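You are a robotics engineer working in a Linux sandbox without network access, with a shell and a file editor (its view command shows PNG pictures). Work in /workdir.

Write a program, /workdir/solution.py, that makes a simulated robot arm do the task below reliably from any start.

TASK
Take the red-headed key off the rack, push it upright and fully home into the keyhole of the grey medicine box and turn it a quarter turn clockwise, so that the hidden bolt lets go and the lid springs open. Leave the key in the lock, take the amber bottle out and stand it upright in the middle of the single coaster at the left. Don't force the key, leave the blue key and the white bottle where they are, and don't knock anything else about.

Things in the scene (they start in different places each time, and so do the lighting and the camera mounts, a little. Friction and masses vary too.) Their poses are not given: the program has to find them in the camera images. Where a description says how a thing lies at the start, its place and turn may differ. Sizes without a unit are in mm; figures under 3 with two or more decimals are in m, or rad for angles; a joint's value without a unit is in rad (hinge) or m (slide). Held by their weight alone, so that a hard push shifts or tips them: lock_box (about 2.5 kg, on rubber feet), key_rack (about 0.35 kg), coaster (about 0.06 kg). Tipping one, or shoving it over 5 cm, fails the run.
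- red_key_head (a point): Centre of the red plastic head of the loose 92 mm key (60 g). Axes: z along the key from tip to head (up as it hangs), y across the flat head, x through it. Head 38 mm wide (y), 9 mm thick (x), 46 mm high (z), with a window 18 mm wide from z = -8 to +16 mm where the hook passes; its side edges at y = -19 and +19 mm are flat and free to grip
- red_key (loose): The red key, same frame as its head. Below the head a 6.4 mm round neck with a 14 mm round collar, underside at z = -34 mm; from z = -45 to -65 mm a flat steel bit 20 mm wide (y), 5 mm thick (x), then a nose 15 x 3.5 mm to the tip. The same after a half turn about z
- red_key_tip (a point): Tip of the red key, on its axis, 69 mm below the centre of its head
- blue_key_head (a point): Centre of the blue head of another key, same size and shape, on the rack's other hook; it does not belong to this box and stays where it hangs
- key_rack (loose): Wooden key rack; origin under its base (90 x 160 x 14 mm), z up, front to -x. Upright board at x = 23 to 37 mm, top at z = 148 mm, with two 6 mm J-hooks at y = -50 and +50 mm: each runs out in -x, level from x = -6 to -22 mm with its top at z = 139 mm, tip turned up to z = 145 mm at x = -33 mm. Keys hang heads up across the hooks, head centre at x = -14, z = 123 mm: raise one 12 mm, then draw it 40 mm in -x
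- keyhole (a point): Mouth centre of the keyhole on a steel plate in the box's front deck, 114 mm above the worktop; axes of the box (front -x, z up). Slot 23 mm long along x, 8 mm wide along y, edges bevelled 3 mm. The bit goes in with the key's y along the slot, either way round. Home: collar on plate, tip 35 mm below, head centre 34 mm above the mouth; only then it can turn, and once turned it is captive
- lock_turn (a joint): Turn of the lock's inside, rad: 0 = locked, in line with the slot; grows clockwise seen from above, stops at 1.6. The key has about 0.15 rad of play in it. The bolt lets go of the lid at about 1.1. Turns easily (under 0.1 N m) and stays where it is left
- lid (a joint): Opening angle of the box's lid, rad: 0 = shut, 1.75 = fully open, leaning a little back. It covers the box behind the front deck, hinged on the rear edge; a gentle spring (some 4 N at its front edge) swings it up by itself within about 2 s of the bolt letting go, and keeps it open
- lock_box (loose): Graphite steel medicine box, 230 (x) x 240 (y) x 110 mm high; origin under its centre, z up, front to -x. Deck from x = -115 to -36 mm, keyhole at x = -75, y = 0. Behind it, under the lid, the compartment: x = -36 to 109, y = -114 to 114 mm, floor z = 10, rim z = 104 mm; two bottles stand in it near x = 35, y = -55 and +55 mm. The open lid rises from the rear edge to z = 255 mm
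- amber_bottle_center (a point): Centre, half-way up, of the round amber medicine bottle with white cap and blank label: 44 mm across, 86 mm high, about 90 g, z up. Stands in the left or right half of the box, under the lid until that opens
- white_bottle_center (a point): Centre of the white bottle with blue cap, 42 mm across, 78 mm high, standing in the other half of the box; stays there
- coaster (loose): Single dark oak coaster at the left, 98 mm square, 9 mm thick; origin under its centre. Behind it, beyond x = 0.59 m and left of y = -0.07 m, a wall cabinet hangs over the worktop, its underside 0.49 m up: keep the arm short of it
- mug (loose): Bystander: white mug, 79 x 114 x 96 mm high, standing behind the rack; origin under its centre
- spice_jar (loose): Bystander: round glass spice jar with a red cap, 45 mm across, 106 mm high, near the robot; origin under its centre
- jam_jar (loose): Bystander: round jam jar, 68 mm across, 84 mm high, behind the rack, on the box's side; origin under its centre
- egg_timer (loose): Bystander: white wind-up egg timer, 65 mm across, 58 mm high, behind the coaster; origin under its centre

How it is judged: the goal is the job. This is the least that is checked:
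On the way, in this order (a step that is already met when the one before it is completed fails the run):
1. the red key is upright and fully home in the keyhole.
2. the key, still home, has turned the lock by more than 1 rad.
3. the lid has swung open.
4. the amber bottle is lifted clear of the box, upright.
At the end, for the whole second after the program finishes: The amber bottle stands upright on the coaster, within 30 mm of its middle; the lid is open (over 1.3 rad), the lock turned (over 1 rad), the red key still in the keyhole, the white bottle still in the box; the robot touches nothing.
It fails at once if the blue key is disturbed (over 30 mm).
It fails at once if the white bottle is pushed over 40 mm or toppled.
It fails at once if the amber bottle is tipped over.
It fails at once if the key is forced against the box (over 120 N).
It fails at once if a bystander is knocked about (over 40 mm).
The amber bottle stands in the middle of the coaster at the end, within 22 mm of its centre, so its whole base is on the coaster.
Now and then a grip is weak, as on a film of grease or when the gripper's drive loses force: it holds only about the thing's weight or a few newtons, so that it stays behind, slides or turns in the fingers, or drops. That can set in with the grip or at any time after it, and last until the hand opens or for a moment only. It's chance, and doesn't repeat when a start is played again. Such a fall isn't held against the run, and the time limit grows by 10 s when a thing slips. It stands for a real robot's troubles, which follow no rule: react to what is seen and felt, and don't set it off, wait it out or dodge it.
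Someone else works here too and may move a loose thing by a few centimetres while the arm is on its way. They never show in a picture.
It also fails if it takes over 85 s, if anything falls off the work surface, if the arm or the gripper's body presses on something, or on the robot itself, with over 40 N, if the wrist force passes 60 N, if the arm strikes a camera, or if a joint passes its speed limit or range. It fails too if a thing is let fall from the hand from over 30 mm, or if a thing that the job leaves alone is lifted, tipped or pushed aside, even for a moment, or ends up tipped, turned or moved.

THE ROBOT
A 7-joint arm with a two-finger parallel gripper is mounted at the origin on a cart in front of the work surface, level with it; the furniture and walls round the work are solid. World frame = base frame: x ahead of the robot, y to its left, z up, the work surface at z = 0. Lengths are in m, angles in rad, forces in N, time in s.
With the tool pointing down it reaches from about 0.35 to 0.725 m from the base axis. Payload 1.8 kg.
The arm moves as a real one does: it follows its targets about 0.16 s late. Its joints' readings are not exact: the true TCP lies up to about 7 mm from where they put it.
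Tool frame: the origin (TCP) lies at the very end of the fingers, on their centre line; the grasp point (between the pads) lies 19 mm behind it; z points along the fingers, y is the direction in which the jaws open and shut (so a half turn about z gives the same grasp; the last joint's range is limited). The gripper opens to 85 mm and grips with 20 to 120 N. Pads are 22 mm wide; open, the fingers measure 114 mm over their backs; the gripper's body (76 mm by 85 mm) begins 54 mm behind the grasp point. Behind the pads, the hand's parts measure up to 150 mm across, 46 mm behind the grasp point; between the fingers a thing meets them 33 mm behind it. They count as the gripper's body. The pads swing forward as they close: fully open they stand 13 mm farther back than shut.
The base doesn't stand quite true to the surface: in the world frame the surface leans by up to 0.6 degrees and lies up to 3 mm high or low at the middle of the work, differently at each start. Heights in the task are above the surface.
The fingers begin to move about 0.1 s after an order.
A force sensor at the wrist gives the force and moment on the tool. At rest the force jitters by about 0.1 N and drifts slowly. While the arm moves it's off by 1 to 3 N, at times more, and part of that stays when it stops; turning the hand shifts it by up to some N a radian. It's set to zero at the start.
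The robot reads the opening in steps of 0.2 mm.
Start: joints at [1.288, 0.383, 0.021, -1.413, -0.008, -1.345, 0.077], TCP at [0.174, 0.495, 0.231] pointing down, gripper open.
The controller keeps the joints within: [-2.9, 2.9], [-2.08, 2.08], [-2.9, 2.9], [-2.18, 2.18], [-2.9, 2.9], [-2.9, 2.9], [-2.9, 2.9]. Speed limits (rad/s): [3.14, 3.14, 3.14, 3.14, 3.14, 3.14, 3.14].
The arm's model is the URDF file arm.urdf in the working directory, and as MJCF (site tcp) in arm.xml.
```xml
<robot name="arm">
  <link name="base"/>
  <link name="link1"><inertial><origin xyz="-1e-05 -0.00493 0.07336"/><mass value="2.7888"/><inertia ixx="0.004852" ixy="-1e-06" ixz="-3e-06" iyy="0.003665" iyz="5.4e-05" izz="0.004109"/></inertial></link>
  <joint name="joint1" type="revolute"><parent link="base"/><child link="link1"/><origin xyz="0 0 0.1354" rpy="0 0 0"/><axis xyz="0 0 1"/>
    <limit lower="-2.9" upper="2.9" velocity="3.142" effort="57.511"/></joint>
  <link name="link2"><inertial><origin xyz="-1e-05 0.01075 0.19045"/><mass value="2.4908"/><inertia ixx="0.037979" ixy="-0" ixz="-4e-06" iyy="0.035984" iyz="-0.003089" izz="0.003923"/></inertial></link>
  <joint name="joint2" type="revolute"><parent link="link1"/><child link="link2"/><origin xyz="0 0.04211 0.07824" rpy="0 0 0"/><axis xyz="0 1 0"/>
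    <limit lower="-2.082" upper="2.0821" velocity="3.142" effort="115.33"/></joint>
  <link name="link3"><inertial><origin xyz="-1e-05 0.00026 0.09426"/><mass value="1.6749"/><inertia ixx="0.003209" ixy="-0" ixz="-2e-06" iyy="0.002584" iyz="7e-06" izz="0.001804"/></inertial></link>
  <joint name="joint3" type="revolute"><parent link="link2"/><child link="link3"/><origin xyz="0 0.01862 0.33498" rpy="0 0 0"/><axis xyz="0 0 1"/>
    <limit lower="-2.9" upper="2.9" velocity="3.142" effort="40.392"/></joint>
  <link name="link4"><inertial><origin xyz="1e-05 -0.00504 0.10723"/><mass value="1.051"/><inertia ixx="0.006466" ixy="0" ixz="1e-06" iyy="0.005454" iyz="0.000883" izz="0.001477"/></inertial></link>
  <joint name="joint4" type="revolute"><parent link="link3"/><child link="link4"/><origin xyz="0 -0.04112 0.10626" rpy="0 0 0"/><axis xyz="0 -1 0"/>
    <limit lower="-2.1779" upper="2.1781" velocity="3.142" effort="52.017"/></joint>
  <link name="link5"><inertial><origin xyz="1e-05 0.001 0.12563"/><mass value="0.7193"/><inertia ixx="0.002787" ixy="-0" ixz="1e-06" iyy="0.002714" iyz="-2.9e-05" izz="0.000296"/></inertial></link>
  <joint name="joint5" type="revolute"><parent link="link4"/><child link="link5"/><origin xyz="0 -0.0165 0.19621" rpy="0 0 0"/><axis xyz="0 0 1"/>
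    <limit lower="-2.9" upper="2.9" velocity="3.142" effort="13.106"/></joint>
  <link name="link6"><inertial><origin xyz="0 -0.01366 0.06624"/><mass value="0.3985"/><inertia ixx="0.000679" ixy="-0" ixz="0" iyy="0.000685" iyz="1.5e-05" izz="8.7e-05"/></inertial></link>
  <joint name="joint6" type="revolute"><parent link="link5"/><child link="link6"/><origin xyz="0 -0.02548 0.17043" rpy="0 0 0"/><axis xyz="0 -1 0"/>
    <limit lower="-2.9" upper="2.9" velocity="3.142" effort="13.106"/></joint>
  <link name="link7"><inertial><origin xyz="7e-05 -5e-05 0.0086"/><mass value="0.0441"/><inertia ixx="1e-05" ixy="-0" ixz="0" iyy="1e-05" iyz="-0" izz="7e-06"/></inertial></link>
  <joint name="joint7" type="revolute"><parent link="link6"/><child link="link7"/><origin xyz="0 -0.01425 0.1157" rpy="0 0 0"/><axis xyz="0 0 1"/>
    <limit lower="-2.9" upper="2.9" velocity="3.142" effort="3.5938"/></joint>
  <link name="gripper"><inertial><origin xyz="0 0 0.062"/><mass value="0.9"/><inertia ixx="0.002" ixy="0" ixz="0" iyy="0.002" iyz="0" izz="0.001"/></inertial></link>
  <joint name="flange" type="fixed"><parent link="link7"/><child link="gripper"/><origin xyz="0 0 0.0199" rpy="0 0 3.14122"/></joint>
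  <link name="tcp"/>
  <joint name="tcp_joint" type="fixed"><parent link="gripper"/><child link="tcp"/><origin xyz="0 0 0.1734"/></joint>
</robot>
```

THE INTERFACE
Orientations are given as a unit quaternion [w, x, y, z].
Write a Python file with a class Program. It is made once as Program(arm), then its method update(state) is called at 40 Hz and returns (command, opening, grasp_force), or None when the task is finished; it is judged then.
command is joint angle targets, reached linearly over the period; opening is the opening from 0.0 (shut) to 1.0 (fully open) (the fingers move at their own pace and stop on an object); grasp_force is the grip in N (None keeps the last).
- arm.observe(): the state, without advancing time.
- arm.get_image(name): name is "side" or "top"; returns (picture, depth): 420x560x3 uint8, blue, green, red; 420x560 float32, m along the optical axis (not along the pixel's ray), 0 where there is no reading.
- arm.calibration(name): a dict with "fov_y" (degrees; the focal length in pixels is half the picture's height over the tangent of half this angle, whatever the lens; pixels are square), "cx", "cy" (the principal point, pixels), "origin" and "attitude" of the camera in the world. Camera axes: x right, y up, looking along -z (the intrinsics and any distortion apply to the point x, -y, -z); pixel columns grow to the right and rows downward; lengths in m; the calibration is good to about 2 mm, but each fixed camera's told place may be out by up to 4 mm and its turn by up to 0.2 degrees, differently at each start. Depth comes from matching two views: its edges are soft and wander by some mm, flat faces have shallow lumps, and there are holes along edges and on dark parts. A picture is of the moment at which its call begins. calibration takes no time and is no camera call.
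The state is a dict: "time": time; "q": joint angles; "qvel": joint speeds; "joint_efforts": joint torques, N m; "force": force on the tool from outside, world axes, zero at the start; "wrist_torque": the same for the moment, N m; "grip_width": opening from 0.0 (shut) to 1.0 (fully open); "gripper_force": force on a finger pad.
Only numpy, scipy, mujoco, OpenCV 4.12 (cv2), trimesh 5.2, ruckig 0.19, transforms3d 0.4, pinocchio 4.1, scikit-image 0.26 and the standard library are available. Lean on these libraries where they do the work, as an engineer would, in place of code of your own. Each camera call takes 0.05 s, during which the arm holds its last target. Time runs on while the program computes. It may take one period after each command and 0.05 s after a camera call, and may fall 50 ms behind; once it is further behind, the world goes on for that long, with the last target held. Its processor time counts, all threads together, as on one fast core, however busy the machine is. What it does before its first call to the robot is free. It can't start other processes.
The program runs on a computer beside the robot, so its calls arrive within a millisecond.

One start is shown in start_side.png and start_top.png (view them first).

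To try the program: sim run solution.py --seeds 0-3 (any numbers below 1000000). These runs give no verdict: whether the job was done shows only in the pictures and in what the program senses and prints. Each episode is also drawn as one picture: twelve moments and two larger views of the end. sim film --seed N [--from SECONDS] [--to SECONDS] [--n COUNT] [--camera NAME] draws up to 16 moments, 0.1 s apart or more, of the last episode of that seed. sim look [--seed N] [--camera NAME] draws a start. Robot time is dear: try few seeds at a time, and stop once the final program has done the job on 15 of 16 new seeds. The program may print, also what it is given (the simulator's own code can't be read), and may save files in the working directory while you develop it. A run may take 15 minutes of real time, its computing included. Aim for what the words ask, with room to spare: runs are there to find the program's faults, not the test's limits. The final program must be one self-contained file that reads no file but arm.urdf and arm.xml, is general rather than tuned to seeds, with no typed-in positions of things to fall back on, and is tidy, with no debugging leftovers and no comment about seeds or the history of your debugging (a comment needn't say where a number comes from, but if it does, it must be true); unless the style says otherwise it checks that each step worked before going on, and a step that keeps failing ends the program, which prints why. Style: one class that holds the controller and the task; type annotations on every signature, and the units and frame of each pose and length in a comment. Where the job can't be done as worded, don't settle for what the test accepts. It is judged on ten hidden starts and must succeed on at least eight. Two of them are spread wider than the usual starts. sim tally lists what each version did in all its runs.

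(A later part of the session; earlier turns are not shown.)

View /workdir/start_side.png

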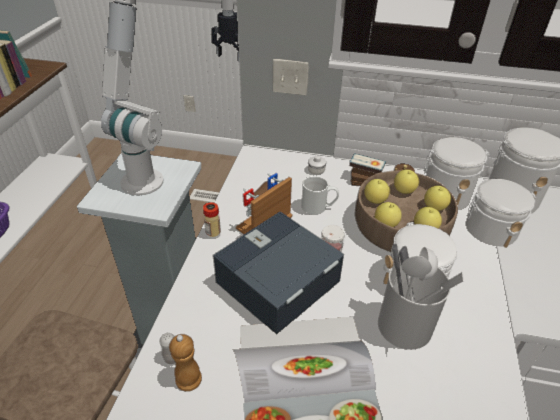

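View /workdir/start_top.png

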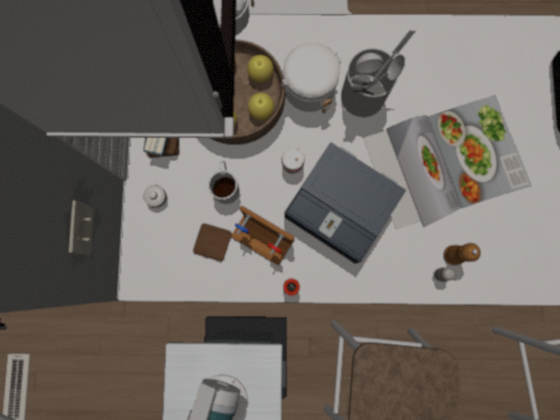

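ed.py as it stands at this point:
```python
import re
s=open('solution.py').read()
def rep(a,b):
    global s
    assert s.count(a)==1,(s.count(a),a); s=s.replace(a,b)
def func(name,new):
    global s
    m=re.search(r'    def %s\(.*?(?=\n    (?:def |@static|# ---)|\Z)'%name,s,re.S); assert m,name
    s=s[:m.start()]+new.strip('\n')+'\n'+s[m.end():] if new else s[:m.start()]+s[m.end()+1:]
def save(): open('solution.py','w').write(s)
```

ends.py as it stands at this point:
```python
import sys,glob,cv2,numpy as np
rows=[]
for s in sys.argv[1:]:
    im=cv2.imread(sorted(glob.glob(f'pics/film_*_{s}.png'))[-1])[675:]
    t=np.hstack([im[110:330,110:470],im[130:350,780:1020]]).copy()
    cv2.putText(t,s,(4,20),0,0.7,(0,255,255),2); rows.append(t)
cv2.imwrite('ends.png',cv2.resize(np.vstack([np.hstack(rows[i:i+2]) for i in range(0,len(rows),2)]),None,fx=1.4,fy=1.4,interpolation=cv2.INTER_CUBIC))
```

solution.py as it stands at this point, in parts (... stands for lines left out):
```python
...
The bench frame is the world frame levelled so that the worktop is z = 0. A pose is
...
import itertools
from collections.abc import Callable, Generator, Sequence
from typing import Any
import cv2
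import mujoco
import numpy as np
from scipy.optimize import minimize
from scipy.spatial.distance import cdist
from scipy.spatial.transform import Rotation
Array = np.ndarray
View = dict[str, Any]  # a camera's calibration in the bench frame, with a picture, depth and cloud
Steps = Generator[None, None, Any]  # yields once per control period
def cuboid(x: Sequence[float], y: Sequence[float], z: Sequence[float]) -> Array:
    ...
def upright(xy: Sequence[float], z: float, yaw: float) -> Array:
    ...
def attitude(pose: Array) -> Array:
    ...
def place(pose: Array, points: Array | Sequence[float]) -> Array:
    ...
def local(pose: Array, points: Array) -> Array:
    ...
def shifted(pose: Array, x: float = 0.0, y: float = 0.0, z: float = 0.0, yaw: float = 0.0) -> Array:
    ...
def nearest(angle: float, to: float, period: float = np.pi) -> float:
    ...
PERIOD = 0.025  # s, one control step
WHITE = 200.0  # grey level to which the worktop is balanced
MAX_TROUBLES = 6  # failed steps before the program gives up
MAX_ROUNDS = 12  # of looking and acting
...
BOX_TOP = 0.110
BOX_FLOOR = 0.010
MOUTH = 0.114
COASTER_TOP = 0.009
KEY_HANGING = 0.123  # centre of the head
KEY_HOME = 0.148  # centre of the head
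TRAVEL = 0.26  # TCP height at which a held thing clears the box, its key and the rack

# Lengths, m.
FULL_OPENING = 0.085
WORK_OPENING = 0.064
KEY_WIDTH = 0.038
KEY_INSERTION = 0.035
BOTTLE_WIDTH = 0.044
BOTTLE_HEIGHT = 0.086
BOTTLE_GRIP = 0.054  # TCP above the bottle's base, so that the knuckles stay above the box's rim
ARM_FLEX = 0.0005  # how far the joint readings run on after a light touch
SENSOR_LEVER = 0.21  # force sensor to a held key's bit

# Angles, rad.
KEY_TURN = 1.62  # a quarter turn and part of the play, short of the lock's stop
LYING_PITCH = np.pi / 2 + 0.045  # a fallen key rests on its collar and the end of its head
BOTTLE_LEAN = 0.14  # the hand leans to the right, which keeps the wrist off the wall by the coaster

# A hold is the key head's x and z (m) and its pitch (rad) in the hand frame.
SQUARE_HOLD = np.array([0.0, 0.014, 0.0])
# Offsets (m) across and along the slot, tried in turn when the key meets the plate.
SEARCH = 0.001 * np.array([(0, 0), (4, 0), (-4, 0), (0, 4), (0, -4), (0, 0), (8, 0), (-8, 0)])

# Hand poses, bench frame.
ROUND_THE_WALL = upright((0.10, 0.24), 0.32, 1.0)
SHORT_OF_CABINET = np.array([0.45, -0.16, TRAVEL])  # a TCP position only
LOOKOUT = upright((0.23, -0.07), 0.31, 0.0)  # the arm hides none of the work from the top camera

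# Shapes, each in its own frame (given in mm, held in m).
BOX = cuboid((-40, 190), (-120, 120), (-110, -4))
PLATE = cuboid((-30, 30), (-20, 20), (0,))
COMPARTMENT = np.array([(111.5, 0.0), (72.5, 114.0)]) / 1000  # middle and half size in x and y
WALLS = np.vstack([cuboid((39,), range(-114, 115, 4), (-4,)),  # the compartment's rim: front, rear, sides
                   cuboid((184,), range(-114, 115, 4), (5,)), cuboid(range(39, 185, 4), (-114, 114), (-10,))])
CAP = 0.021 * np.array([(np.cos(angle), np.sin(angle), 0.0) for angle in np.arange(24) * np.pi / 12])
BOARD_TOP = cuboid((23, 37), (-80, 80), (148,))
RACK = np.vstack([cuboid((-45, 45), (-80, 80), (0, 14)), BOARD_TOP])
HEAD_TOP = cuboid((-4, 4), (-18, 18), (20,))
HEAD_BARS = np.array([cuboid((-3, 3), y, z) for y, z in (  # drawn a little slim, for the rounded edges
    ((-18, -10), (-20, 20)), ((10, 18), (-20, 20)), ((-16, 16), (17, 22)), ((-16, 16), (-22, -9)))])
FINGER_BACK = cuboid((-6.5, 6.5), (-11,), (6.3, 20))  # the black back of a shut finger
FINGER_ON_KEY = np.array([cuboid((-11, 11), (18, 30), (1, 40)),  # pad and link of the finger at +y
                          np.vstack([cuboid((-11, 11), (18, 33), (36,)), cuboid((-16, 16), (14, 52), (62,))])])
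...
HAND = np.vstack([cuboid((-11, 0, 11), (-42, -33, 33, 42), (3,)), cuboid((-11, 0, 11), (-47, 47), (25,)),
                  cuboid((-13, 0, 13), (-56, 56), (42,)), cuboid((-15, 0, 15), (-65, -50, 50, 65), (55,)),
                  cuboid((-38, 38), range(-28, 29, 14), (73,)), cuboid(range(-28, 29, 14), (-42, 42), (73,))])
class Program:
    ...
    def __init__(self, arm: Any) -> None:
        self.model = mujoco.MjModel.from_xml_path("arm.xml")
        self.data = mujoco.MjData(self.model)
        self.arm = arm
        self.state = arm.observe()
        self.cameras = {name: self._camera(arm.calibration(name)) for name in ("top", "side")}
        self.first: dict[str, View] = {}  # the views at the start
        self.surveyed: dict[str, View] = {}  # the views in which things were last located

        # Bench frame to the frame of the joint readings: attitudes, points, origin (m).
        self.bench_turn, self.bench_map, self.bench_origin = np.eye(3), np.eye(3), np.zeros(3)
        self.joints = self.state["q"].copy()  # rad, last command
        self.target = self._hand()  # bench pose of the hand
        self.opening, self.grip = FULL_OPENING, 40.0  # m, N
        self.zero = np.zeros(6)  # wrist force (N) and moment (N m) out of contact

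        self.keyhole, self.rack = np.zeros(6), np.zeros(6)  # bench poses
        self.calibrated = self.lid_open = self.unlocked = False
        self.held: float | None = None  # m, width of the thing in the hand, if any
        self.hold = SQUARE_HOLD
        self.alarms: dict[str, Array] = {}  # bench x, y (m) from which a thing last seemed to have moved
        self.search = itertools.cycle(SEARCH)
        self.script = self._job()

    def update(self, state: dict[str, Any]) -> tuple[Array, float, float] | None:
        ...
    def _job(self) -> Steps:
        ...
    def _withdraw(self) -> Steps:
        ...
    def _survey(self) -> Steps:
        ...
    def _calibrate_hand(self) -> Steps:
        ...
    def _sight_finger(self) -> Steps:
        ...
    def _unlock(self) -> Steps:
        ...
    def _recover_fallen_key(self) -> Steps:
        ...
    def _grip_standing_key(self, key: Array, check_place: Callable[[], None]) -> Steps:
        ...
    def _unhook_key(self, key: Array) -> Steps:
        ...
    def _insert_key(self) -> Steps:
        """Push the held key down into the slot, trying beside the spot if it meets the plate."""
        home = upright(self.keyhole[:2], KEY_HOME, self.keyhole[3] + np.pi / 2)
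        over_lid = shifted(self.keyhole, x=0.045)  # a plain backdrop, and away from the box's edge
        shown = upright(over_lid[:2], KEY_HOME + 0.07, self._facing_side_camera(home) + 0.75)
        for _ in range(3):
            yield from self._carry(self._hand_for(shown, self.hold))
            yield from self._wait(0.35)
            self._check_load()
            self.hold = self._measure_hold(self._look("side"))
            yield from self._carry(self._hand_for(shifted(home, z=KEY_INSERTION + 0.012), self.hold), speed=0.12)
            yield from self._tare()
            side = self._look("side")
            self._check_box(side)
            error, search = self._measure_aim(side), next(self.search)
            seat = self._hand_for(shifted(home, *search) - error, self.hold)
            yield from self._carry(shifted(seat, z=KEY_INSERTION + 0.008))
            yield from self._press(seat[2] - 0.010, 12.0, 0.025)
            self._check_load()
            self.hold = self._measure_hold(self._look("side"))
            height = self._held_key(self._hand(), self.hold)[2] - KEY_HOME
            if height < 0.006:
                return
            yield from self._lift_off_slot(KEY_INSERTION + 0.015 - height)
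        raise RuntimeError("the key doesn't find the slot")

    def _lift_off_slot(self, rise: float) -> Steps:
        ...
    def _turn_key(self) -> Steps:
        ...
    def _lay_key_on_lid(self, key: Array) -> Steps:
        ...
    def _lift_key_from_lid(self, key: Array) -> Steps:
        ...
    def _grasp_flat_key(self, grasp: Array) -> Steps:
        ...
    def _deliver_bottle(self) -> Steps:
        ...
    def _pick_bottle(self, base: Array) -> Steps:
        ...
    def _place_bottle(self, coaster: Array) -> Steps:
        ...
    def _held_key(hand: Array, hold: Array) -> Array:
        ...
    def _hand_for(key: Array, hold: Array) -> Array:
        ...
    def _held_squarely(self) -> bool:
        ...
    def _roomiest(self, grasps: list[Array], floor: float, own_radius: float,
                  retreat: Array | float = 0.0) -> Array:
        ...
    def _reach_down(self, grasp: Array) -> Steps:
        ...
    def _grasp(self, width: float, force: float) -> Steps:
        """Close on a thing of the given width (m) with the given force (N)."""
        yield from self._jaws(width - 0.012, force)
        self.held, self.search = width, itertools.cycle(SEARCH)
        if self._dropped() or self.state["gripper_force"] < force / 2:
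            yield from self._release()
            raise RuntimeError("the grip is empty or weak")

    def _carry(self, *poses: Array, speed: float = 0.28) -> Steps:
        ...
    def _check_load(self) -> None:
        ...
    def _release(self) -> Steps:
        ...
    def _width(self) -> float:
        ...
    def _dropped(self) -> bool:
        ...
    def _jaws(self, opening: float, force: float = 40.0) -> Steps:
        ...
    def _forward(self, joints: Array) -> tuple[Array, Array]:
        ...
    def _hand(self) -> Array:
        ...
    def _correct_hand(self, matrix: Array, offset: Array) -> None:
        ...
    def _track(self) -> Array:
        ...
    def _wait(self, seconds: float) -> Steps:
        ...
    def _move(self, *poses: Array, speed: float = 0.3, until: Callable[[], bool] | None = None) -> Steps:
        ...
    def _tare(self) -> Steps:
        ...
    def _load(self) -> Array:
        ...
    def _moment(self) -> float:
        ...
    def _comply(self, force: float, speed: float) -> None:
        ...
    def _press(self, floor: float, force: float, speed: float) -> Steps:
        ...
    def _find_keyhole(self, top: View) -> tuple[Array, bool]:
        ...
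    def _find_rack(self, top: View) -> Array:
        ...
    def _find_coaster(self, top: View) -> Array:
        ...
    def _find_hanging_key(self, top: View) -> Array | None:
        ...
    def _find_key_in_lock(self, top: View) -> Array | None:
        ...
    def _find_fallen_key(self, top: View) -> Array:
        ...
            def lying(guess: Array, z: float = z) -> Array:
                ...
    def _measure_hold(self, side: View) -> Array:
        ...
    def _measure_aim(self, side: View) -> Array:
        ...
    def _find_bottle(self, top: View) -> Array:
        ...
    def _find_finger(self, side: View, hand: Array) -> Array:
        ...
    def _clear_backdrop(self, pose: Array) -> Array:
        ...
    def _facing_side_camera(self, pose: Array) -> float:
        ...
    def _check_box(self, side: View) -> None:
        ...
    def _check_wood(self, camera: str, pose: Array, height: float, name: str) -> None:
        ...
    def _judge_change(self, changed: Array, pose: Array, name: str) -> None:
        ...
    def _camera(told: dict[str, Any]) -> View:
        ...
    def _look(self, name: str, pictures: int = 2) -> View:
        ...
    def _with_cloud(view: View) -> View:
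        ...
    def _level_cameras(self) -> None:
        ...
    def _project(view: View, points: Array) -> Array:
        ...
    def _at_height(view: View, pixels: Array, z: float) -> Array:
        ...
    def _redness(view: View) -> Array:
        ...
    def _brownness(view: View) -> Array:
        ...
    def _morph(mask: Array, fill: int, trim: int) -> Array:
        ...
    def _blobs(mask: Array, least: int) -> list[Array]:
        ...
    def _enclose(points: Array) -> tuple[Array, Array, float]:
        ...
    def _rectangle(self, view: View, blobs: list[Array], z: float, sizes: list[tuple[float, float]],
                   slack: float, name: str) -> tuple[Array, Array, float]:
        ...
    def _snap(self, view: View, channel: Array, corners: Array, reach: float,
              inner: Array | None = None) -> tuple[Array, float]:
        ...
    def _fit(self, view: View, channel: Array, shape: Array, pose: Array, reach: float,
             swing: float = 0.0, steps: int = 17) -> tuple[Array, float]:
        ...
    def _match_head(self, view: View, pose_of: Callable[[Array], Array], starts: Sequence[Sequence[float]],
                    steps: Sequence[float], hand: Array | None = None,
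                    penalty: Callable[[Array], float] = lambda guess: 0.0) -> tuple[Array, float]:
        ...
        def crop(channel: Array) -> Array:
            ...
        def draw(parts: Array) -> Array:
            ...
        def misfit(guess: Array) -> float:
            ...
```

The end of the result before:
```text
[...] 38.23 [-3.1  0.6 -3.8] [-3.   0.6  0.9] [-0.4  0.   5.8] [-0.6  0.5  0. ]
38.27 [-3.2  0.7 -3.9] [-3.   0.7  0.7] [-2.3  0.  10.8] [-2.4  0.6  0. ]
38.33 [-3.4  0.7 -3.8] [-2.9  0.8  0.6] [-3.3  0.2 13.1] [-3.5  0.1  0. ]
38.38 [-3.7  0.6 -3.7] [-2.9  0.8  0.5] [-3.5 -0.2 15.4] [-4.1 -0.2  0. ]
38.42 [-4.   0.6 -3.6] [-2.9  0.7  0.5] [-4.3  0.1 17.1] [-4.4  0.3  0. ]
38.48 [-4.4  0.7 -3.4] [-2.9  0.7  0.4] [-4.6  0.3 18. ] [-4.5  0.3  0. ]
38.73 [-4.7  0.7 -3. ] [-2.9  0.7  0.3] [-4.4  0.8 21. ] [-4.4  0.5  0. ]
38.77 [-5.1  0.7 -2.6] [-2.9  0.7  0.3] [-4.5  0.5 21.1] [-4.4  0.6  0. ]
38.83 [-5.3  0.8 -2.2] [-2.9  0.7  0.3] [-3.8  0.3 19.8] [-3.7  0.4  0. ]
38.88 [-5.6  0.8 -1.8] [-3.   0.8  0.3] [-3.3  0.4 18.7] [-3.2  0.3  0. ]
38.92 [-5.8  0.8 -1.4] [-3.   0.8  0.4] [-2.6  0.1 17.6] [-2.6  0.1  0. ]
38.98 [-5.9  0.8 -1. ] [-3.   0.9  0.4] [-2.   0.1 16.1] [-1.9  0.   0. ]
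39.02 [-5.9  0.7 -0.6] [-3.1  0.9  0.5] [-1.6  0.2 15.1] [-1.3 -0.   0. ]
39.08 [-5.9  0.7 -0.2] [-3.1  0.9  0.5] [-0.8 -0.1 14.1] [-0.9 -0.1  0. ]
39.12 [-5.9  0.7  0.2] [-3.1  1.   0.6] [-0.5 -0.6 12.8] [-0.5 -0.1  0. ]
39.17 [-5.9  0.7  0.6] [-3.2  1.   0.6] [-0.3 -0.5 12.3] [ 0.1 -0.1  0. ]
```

```bash
cd /workdir && python - <<'EOF'
from ed import *
rep('''SEARCH = 0.001 * np.array([(0, 0), (4, 0), (-4, 0), (0, 4), (0, -4), (0, 0), (8, 0), (-8, 0)])
''','''SEARCH = 0.001 * np.array([(0, 0), (4, 0), (-4, 0), (0, 4), (0, -4),
                           (4, 4), (-4, -4), (4, -4), (-4, 4), (8, 0), (-8, 0)])
''')
rep("        self.search = itertools.cycle(SEARCH)\n","        self.search = list(SEARCH)  # the next to try comes first\n")
rep("width, itertools.cycle(SEARCH)","width, list(SEARCH)")
rep('''            error, search = self._measure_aim(side), next(self.search)
            seat = self._hand_for(shifted(home, *search) - error, self.hold)
''','''            across, along = self.search[0]
            seat = self._hand_for(shifted(home, across, along) - self._measure_aim(side), self.hold)
''')
rep('''                return
            yield from self._lift_off_slot(KEY_INSERTION + 0.015 - height)
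''','''                return
            self.search.append(self.search.pop(0))
            if height < KEY_INSERTION - SLOT_BEVEL:  # the nose went in, so the error lies along the slot
                self.search.sort(key=lambda offset: offset[0] != across)
            yield from self._lift_off_slot(KEY_INSERTION + 0.015 - height)
''')
rep("KEY_INSERTION = 0.035\n","KEY_INSERTION = 0.035\nSLOT_BEVEL = 0.003\n")
save()
EOF
pyflakes solution.py; md5sum solution.py; sim run solution.py --seeds 112; sim run solution.py --seeds 200-205; python ends.py 200 201 202 203 204 205
```

View /workdir/ends.png

```text
9bf402c3606c0598e6c2b1630362b08f  solution.py
seed 112: ran (48.33 s, 0.2 s of it while the program computed)
  peaks (forces smoothed over 0.04 s; joint_speed as a share of its limit): {'wrist_N': 20.9, 'joint_speed': 0.72}
  printed:
    Done at 46.7 s: the box is open and the bottle is on the coaster
seed 112 drawn, picture: /workdir/pics/film_75_112.png
1 run
seed 200: ran (42.98 s, 0.21 s of it while the program computed)
  peaks (forces smoothed over 0.04 s; joint_speed as a share of its limit): {'wrist_N': 21.09, 'joint_speed': 0.72}
  printed:
    Done at 41.4 s: the box is open and the bottle is on the coaster
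seed 201: ran (43.48 s, 0.25 s of it while the program computed)
  peaks (forces smoothed over 0.04 s; joint_speed as a share of its limit): {'wrist_N': 19.06, 'joint_speed': 0.71}
  printed:
    Done at 41.9 s: the box is open and the bottle is on the coaster
seed 202: ran (44.86 s, 0.16 s of it while the program computed)
  peaks (forces smoothed over 0.04 s; joint_speed as a share of its limit): {'wrist_N': 20.83, 'joint_speed': 0.72}
  printed:
    Done at 43.3 s: the box is open and the bottle is on the coaster
seed 203: ran (49.51 s, 0.13 s of it while the program computed)
  peaks (forces smoothed over 0.04 s; joint_speed as a share of its limit): {'wrist_N': 19.02, 'joint_speed': 0.71}; upsets: ['coaster was moved 23 mm at 36.9 s']
  printed:
    37.7 s: the coaster seems to have been moved
    Done at 48.0 s: the box is open and the bottle is on the coaster
seed 204: ran (47.58 s, 0.18 s of it while the program computed)
  peaks (forces smoothed over 0.04 s; joint_speed as a share of its limit): {'wrist_N': 17.23, 'joint_speed': 0.72}
  printed:
    Done at 46.0 s: the box is open and the bottle is on the coaster
seed 205: ran (48.91 s, 0.16 s of it while the program computed)
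  peaks (forces smoothed over 0.04 s; joint_speed as a share of its limit): {'wrist_N': 19.85, 'joint_speed': 0.72}; upsets: ['coaster was moved 21 mm at 36.3 s']
  printed:
    37.2 s: the coaster seems to have been moved
    Done at 47.4 s: the box is open and the bottle is on the coaster
seed 200 drawn, picture: /workdir/pics/film_81_200.png
seed 201 drawn, picture: /workdir/pics/film_81_201.png
seed 202 drawn, picture: /workdir/pics/film_81_202.png
seed 203 drawn, picture: /workdir/pics/film_81_203.png
seed 204 drawn, picture: /workdir/pics/film_81_204.png
seed 205 drawn, picture: /workdir/pics/film_81_205.png
6 run
```

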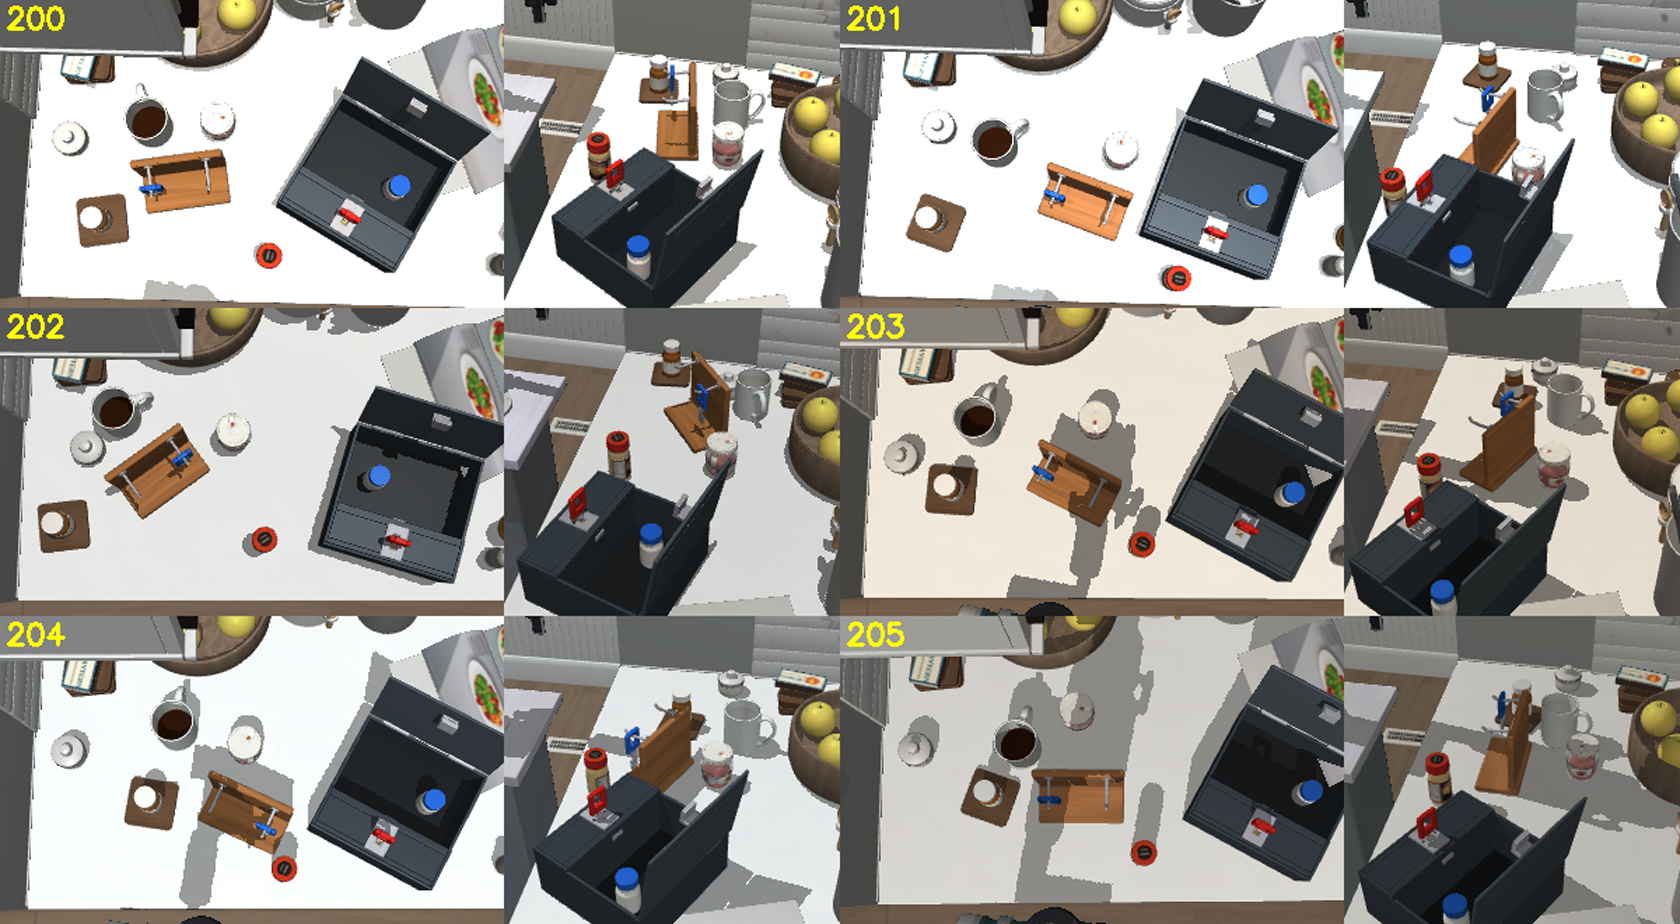

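```bash
cd /workdir && sim run solution.py --seeds 206-211; python ends.py 206 207 208 209 210 211
```

View /workdir/ends.png

```text
seed 206: ran (48.65 s, 0.17 s of it while the program computed)
  peaks (forces smoothed over 0.04 s; joint_speed as a share of its limit): {'wrist_N': 21.17, 'joint_speed': 0.71}; upsets: ['coaster was moved 22 mm at 36.1 s']
  printed:
    36.9 s: the coaster seems to have been moved
    Done at 47.1 s: the box is open and the bottle is on the coaster
seed 207: ran (44.16 s, 0.11 s of it while the program computed)
  peaks (forces smoothed over 0.04 s; joint_speed as a share of its limit): {'wrist_N': 18.85, 'joint_speed': 0.71}; upsets: ['coaster was moved 16 mm at 11.6 s']
  printed:
    Done at 42.7 s: the box is open and the bottle is on the coaster
seed 208: ran (45.03 s, 0.21 s of it while the program computed)
  peaks (forces smoothed over 0.04 s; joint_speed as a share of its limit): {'wrist_N': 20.06, 'joint_speed': 0.64}
  printed:
    Done at 43.5 s: the box is open and the bottle is on the coaster
seed 209: ran (44.1 s, 0.17 s of it while the program computed)
  peaks (forces smoothed over 0.04 s; joint_speed as a share of its limit): {'wrist_N': 19.7, 'joint_speed': 0.72}
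  printed:
    Done at 42.5 s: the box is open and the bottle is on the coaster
seed 210: ran (49.24 s, 0.22 s of it while the program computed)
  peaks (forces smoothed over 0.04 s; joint_speed as a share of its limit): {'wrist_N': 19.41, 'joint_speed': 0.71}; upsets: ['coaster was moved 23 mm at 36.1 s']
  printed:
    37.0 s: the coaster seems to have been moved
    Done at 47.7 s: the box is open and the bottle is on the coaster
seed 211: ran (49.37 s, 0.17 s of it while the program computed)
  peaks (forces smoothed over 0.04 s; joint_speed as a share of its limit): {'wrist_N': 20.71, 'joint_speed': 0.61}; upsets: ['coaster was moved 22 mm at 36.3 s']
  printed:
    37.2 s: the coaster seems to have been moved
    Done at 47.8 s: the box is open and the bottle is on the coaster
seed 206 drawn, picture: /workdir/pics/film_87_206.png
seed 207 drawn, picture: /workdir/pics/film_87_207.png
seed 208 drawn, picture: /workdir/pics/film_87_208.png
seed 209 drawn, picture: /workdir/pics/film_87_209.png
seed 210 drawn, picture: /workdir/pics/film_87_210.png
seed 211 drawn, picture: /workdir/pics/film_87_211.png
6 run
```

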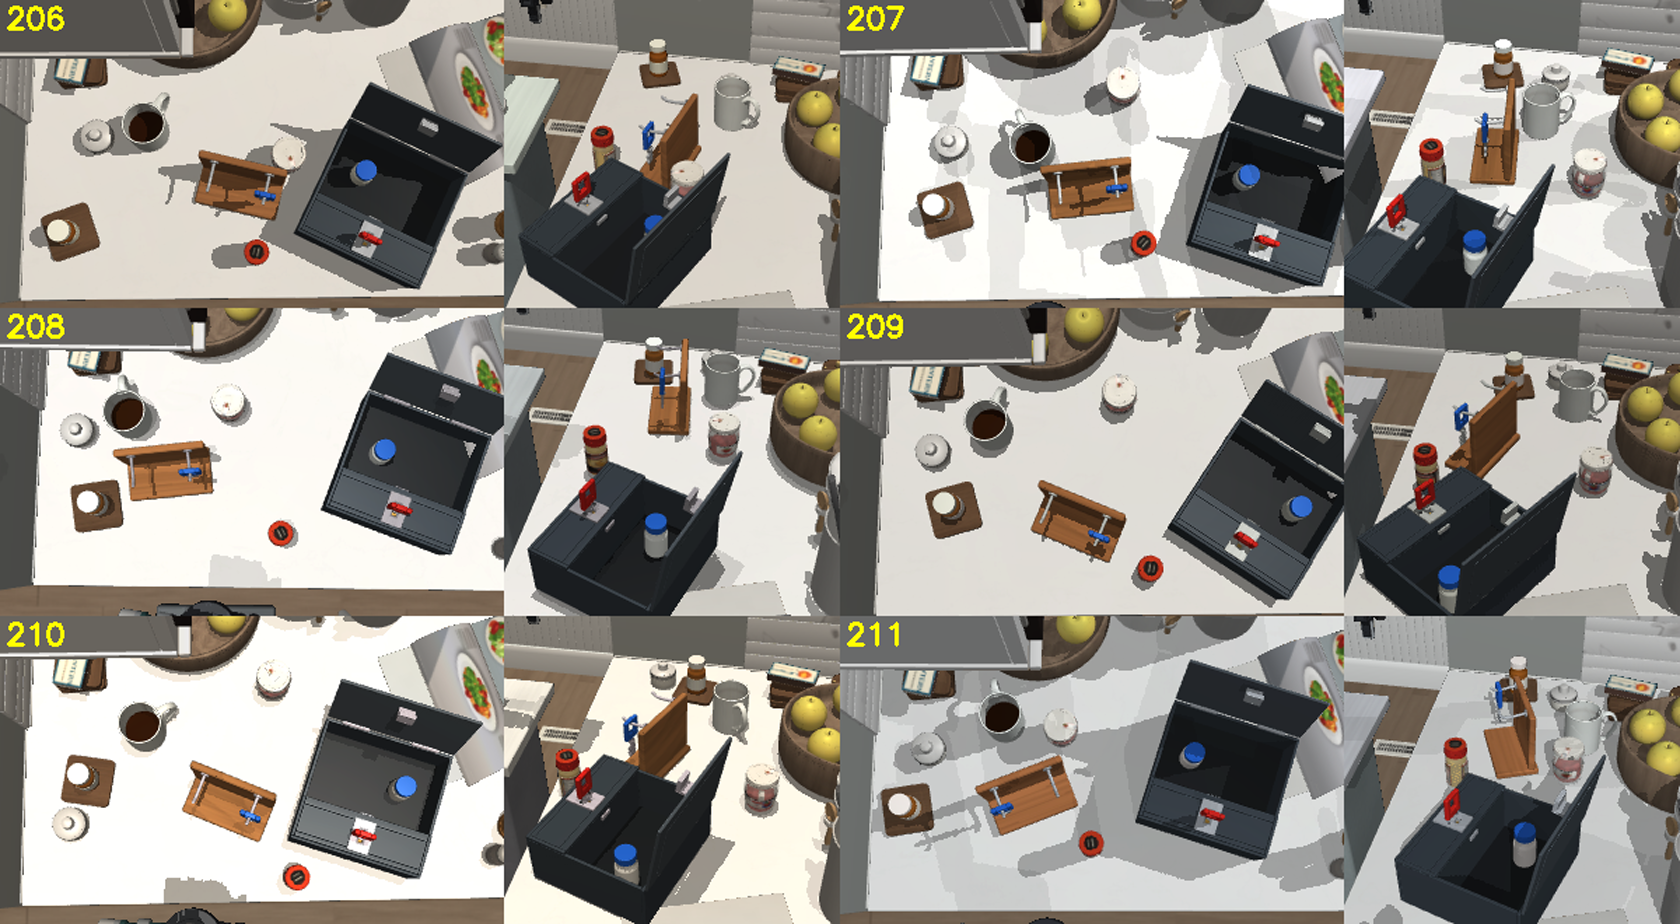

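```bash
cd /workdir && sim run solution.py --seeds 212-215; python ends.py 212 213 214 215; md5sum solution.py; sim tally | tail -30
```

View /workdir/ends.png

```text
seed 212: ran (43.33 s, 0.21 s of it while the program computed)
  peaks (forces smoothed over 0.04 s; joint_speed as a share of its limit): {'wrist_N': 20.25, 'joint_speed': 0.71}
  printed:
    Done at 41.8 s: the box is open and the bottle is on the coaster
seed 213: ran (44.28 s, 0.3 s of it while the program computed)
  peaks (forces smoothed over 0.04 s; joint_speed as a share of its limit): {'wrist_N': 20.15, 'joint_speed': 0.72}
  printed:
    Done at 42.7 s: the box is open and the bottle is on the coaster
seed 214: ran (48.92 s, 0.19 s of it while the program computed)
  peaks (forces smoothed over 0.04 s; joint_speed as a share of its limit): {'wrist_N': 17.27, 'joint_speed': 0.72}; upsets: ['coaster was moved 24 mm at 36.0 s']
  printed:
    37.0 s: the coaster seems to have been moved
    Done at 47.4 s: the box is open and the bottle is on the coaster
seed 215: ran (49.05 s, 0.3 s of it while the program computed)
  peaks (forces smoothed over 0.04 s; joint_speed as a share of its limit): {'wrist_N': 17.68, 'joint_speed': 0.63}; upsets: ['coaster was moved 25 mm at 35.9 s']
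  printed:
    37.0 s: the coaster seems to have been moved
    Done at 47.4 s: the box is open and the bottle is on the coaster
seed 212 drawn, picture: /workdir/pics/film_91_212.png
seed 213 drawn, picture: /workdir/pics/film_91_213.png
seed 214 drawn, picture: /workdir/pics/film_91_214.png
seed 215 drawn, picture: /workdir/pics/film_91_215.png
4 run
9bf402c3606c0598e6c2b1630362b08f  solution.py
versions 1-6: 19 runs
version 7, dev.py: 1 runs, on seeds 1; peak wrist force 11 N, highest fall 0 mm, largest shift of a thing to be left alone 0 mm
version 8, dev.py: 4 runs, on seeds 1,4-6; peak wrist force 20 N, highest fall 0 mm, largest shift of a thing to be left alone 0 mm
version 9, dev.py: 8 runs, on seeds 7-14; peak wrist force 21 N, highest fall 0 mm, largest shift of a thing to be left alone 0 mm
version 10, dev.py: 8 runs, on seeds 7-8,10-11,13,15-17; peak wrist force 21 N, highest fall 0 mm, largest shift of a thing to be left alone 0 mm
version 11, dev.py: 6 runs, on seeds 7-8,10,13,15-16; peak wrist force 20 N, highest fall 92 mm, largest shift of a thing to be left alone 281 mm
version 12, dev.py: 5 runs, on seeds 7-8,10,15,17; peak wrist force 18 N, highest fall 751 mm, largest shift of a thing to be left alone 0 mm
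version 13, dev.py: 4 runs, on seeds 7-8,10,17; peak wrist force 27 N, highest fall 70 mm, largest shift of a thing to be left alone 498 mm
version 14, dev.py: 4 runs, on seeds 7-8,10,17; peak wrist force 21 N, highest fall 70 mm, largest shift of a thing to be left alone 5 mm
version 15, solution.py: 10 runs, on seeds 100-109; peak wrist force 22 N, highest fall 0 mm, largest shift of a thing to be left alone 0 mm
version 16, solution.py: 4 runs, on seeds 110-113; peak wrist force 21 N, highest fall 0 mm, largest shift of a thing to be left alone 0 mm
version 17, dev.py: 1 runs, on seeds 112; peak wrist force 21 N, highest fall 0 mm, largest shift of a thing to be left alone 0 mm
version 18, solution.py as it stands: 17 runs, on seeds 112,200-215; peak wrist force 21 N, highest fall 0 mm, largest shift of a thing to be left alone 0 mm
```

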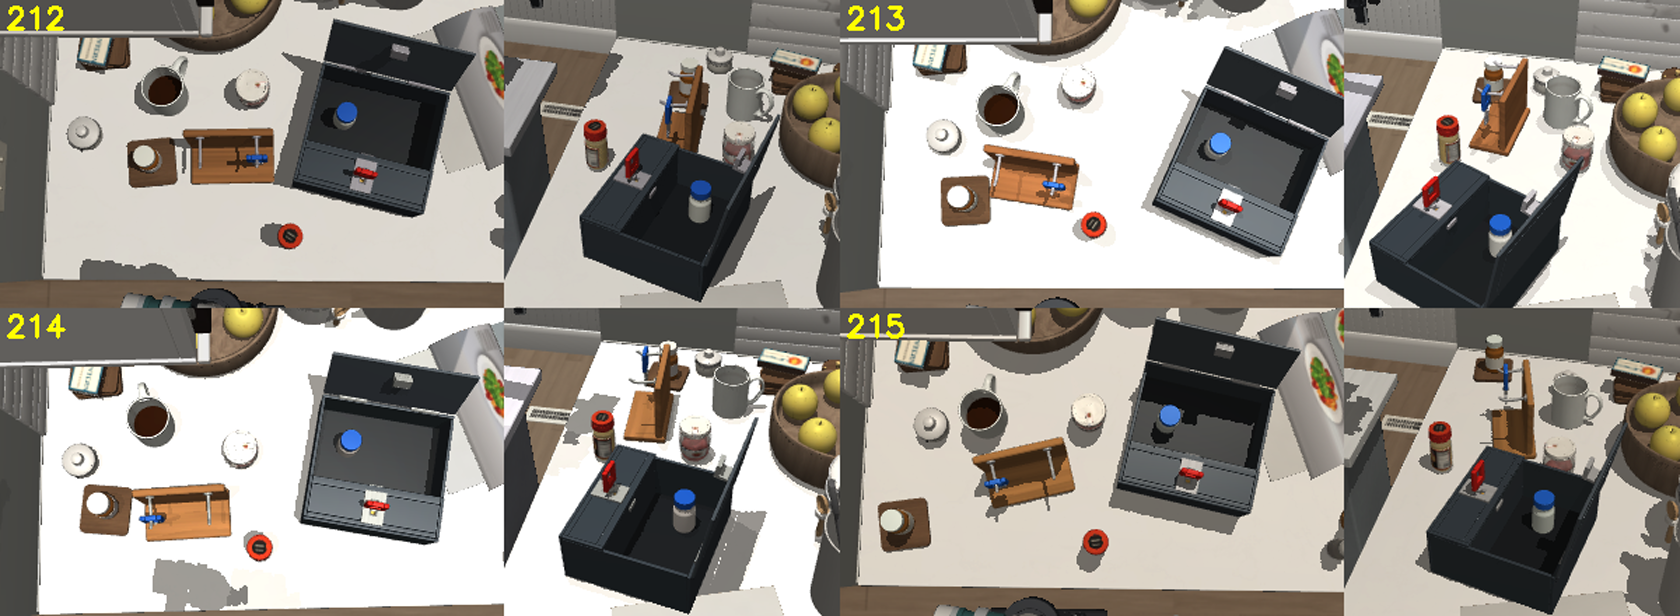

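```bash
cd /workdir && rm -rf out out3 __pycache__ solution_prev.py dev.py && grep -n -i "dbg\|seed\|debug" solution.py; awk 'length>120' solution.py; grep -n "print(\|open(\|from_xml" solution.py; md5sum solution.py; sim tally | head -12
```

```text
129:        self.model = mujoco.MjModel.from_xml_path("arm.xml")
160:            print(f"Stopped at {state['time']:.1f} s: {reason}")
179:                    print(f"Done at {self.state['time']:.1f} s: the box is open and the bottle is on the coaster")
182:                print(f"{self.state['time']:.1f} s: {trouble}")
9bf402c3606c0598e6c2b1630362b08f  solution.py
versions 1-6: 19 runs
version 7, dev.py: 1 runs, on seeds 1; peak wrist force 11 N, highest fall 0 mm, largest shift of a thing to be left alone 0 mm
version 8, dev.py: 4 runs, on seeds 1,4-6; peak wrist force 20 N, highest fall 0 mm, largest shift of a thing to be left alone 0 mm
version 9, dev.py: 8 runs, on seeds 7-14; peak wrist force 21 N, highest fall 0 mm, largest shift of a thing to be left alone 0 mm
version 10, dev.py: 8 runs, on seeds 7-8,10-11,13,15-17; peak wrist force 21 N, highest fall 0 mm, largest shift of a thing to be left alone 0 mm
version 11, dev.py: 6 runs, on seeds 7-8,10,13,15-16; peak wrist force 20 N, highest fall 92 mm, largest shift of a thing to be left alone 281 mm
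version 12, dev.py: 5 runs, on seeds 7-8,10,15,17; peak wrist force 18 N, highest fall 751 mm, largest shift of a thing to be left alone 0 mm
version 13, dev.py: 4 runs, on seeds 7-8,10,17; peak wrist force 27 N, highest fall 70 mm, largest shift of a thing to be left alone 498 mm
version 14, dev.py: 4 runs, on seeds 7-8,10,17; peak wrist force 21 N, highest fall 70 mm, largest shift of a thing to be left alone 5 mm
version 15, solution.py: 10 runs, on seeds 100-109; peak wrist force 22 N, highest fall 0 mm, largest shift of a thing to be left alone 0 mm
version 16, solution.py: 4 runs, on seeds 110-113; peak wrist force 21 N, highest fall 0 mm, largest shift of a thing to be left alone 0 mm
version 17, dev.py: 1 runs, on seeds 112; peak wrist force 21 N, highest fall 0 mm, largest shift of a thing to be left alone 0 mm
```

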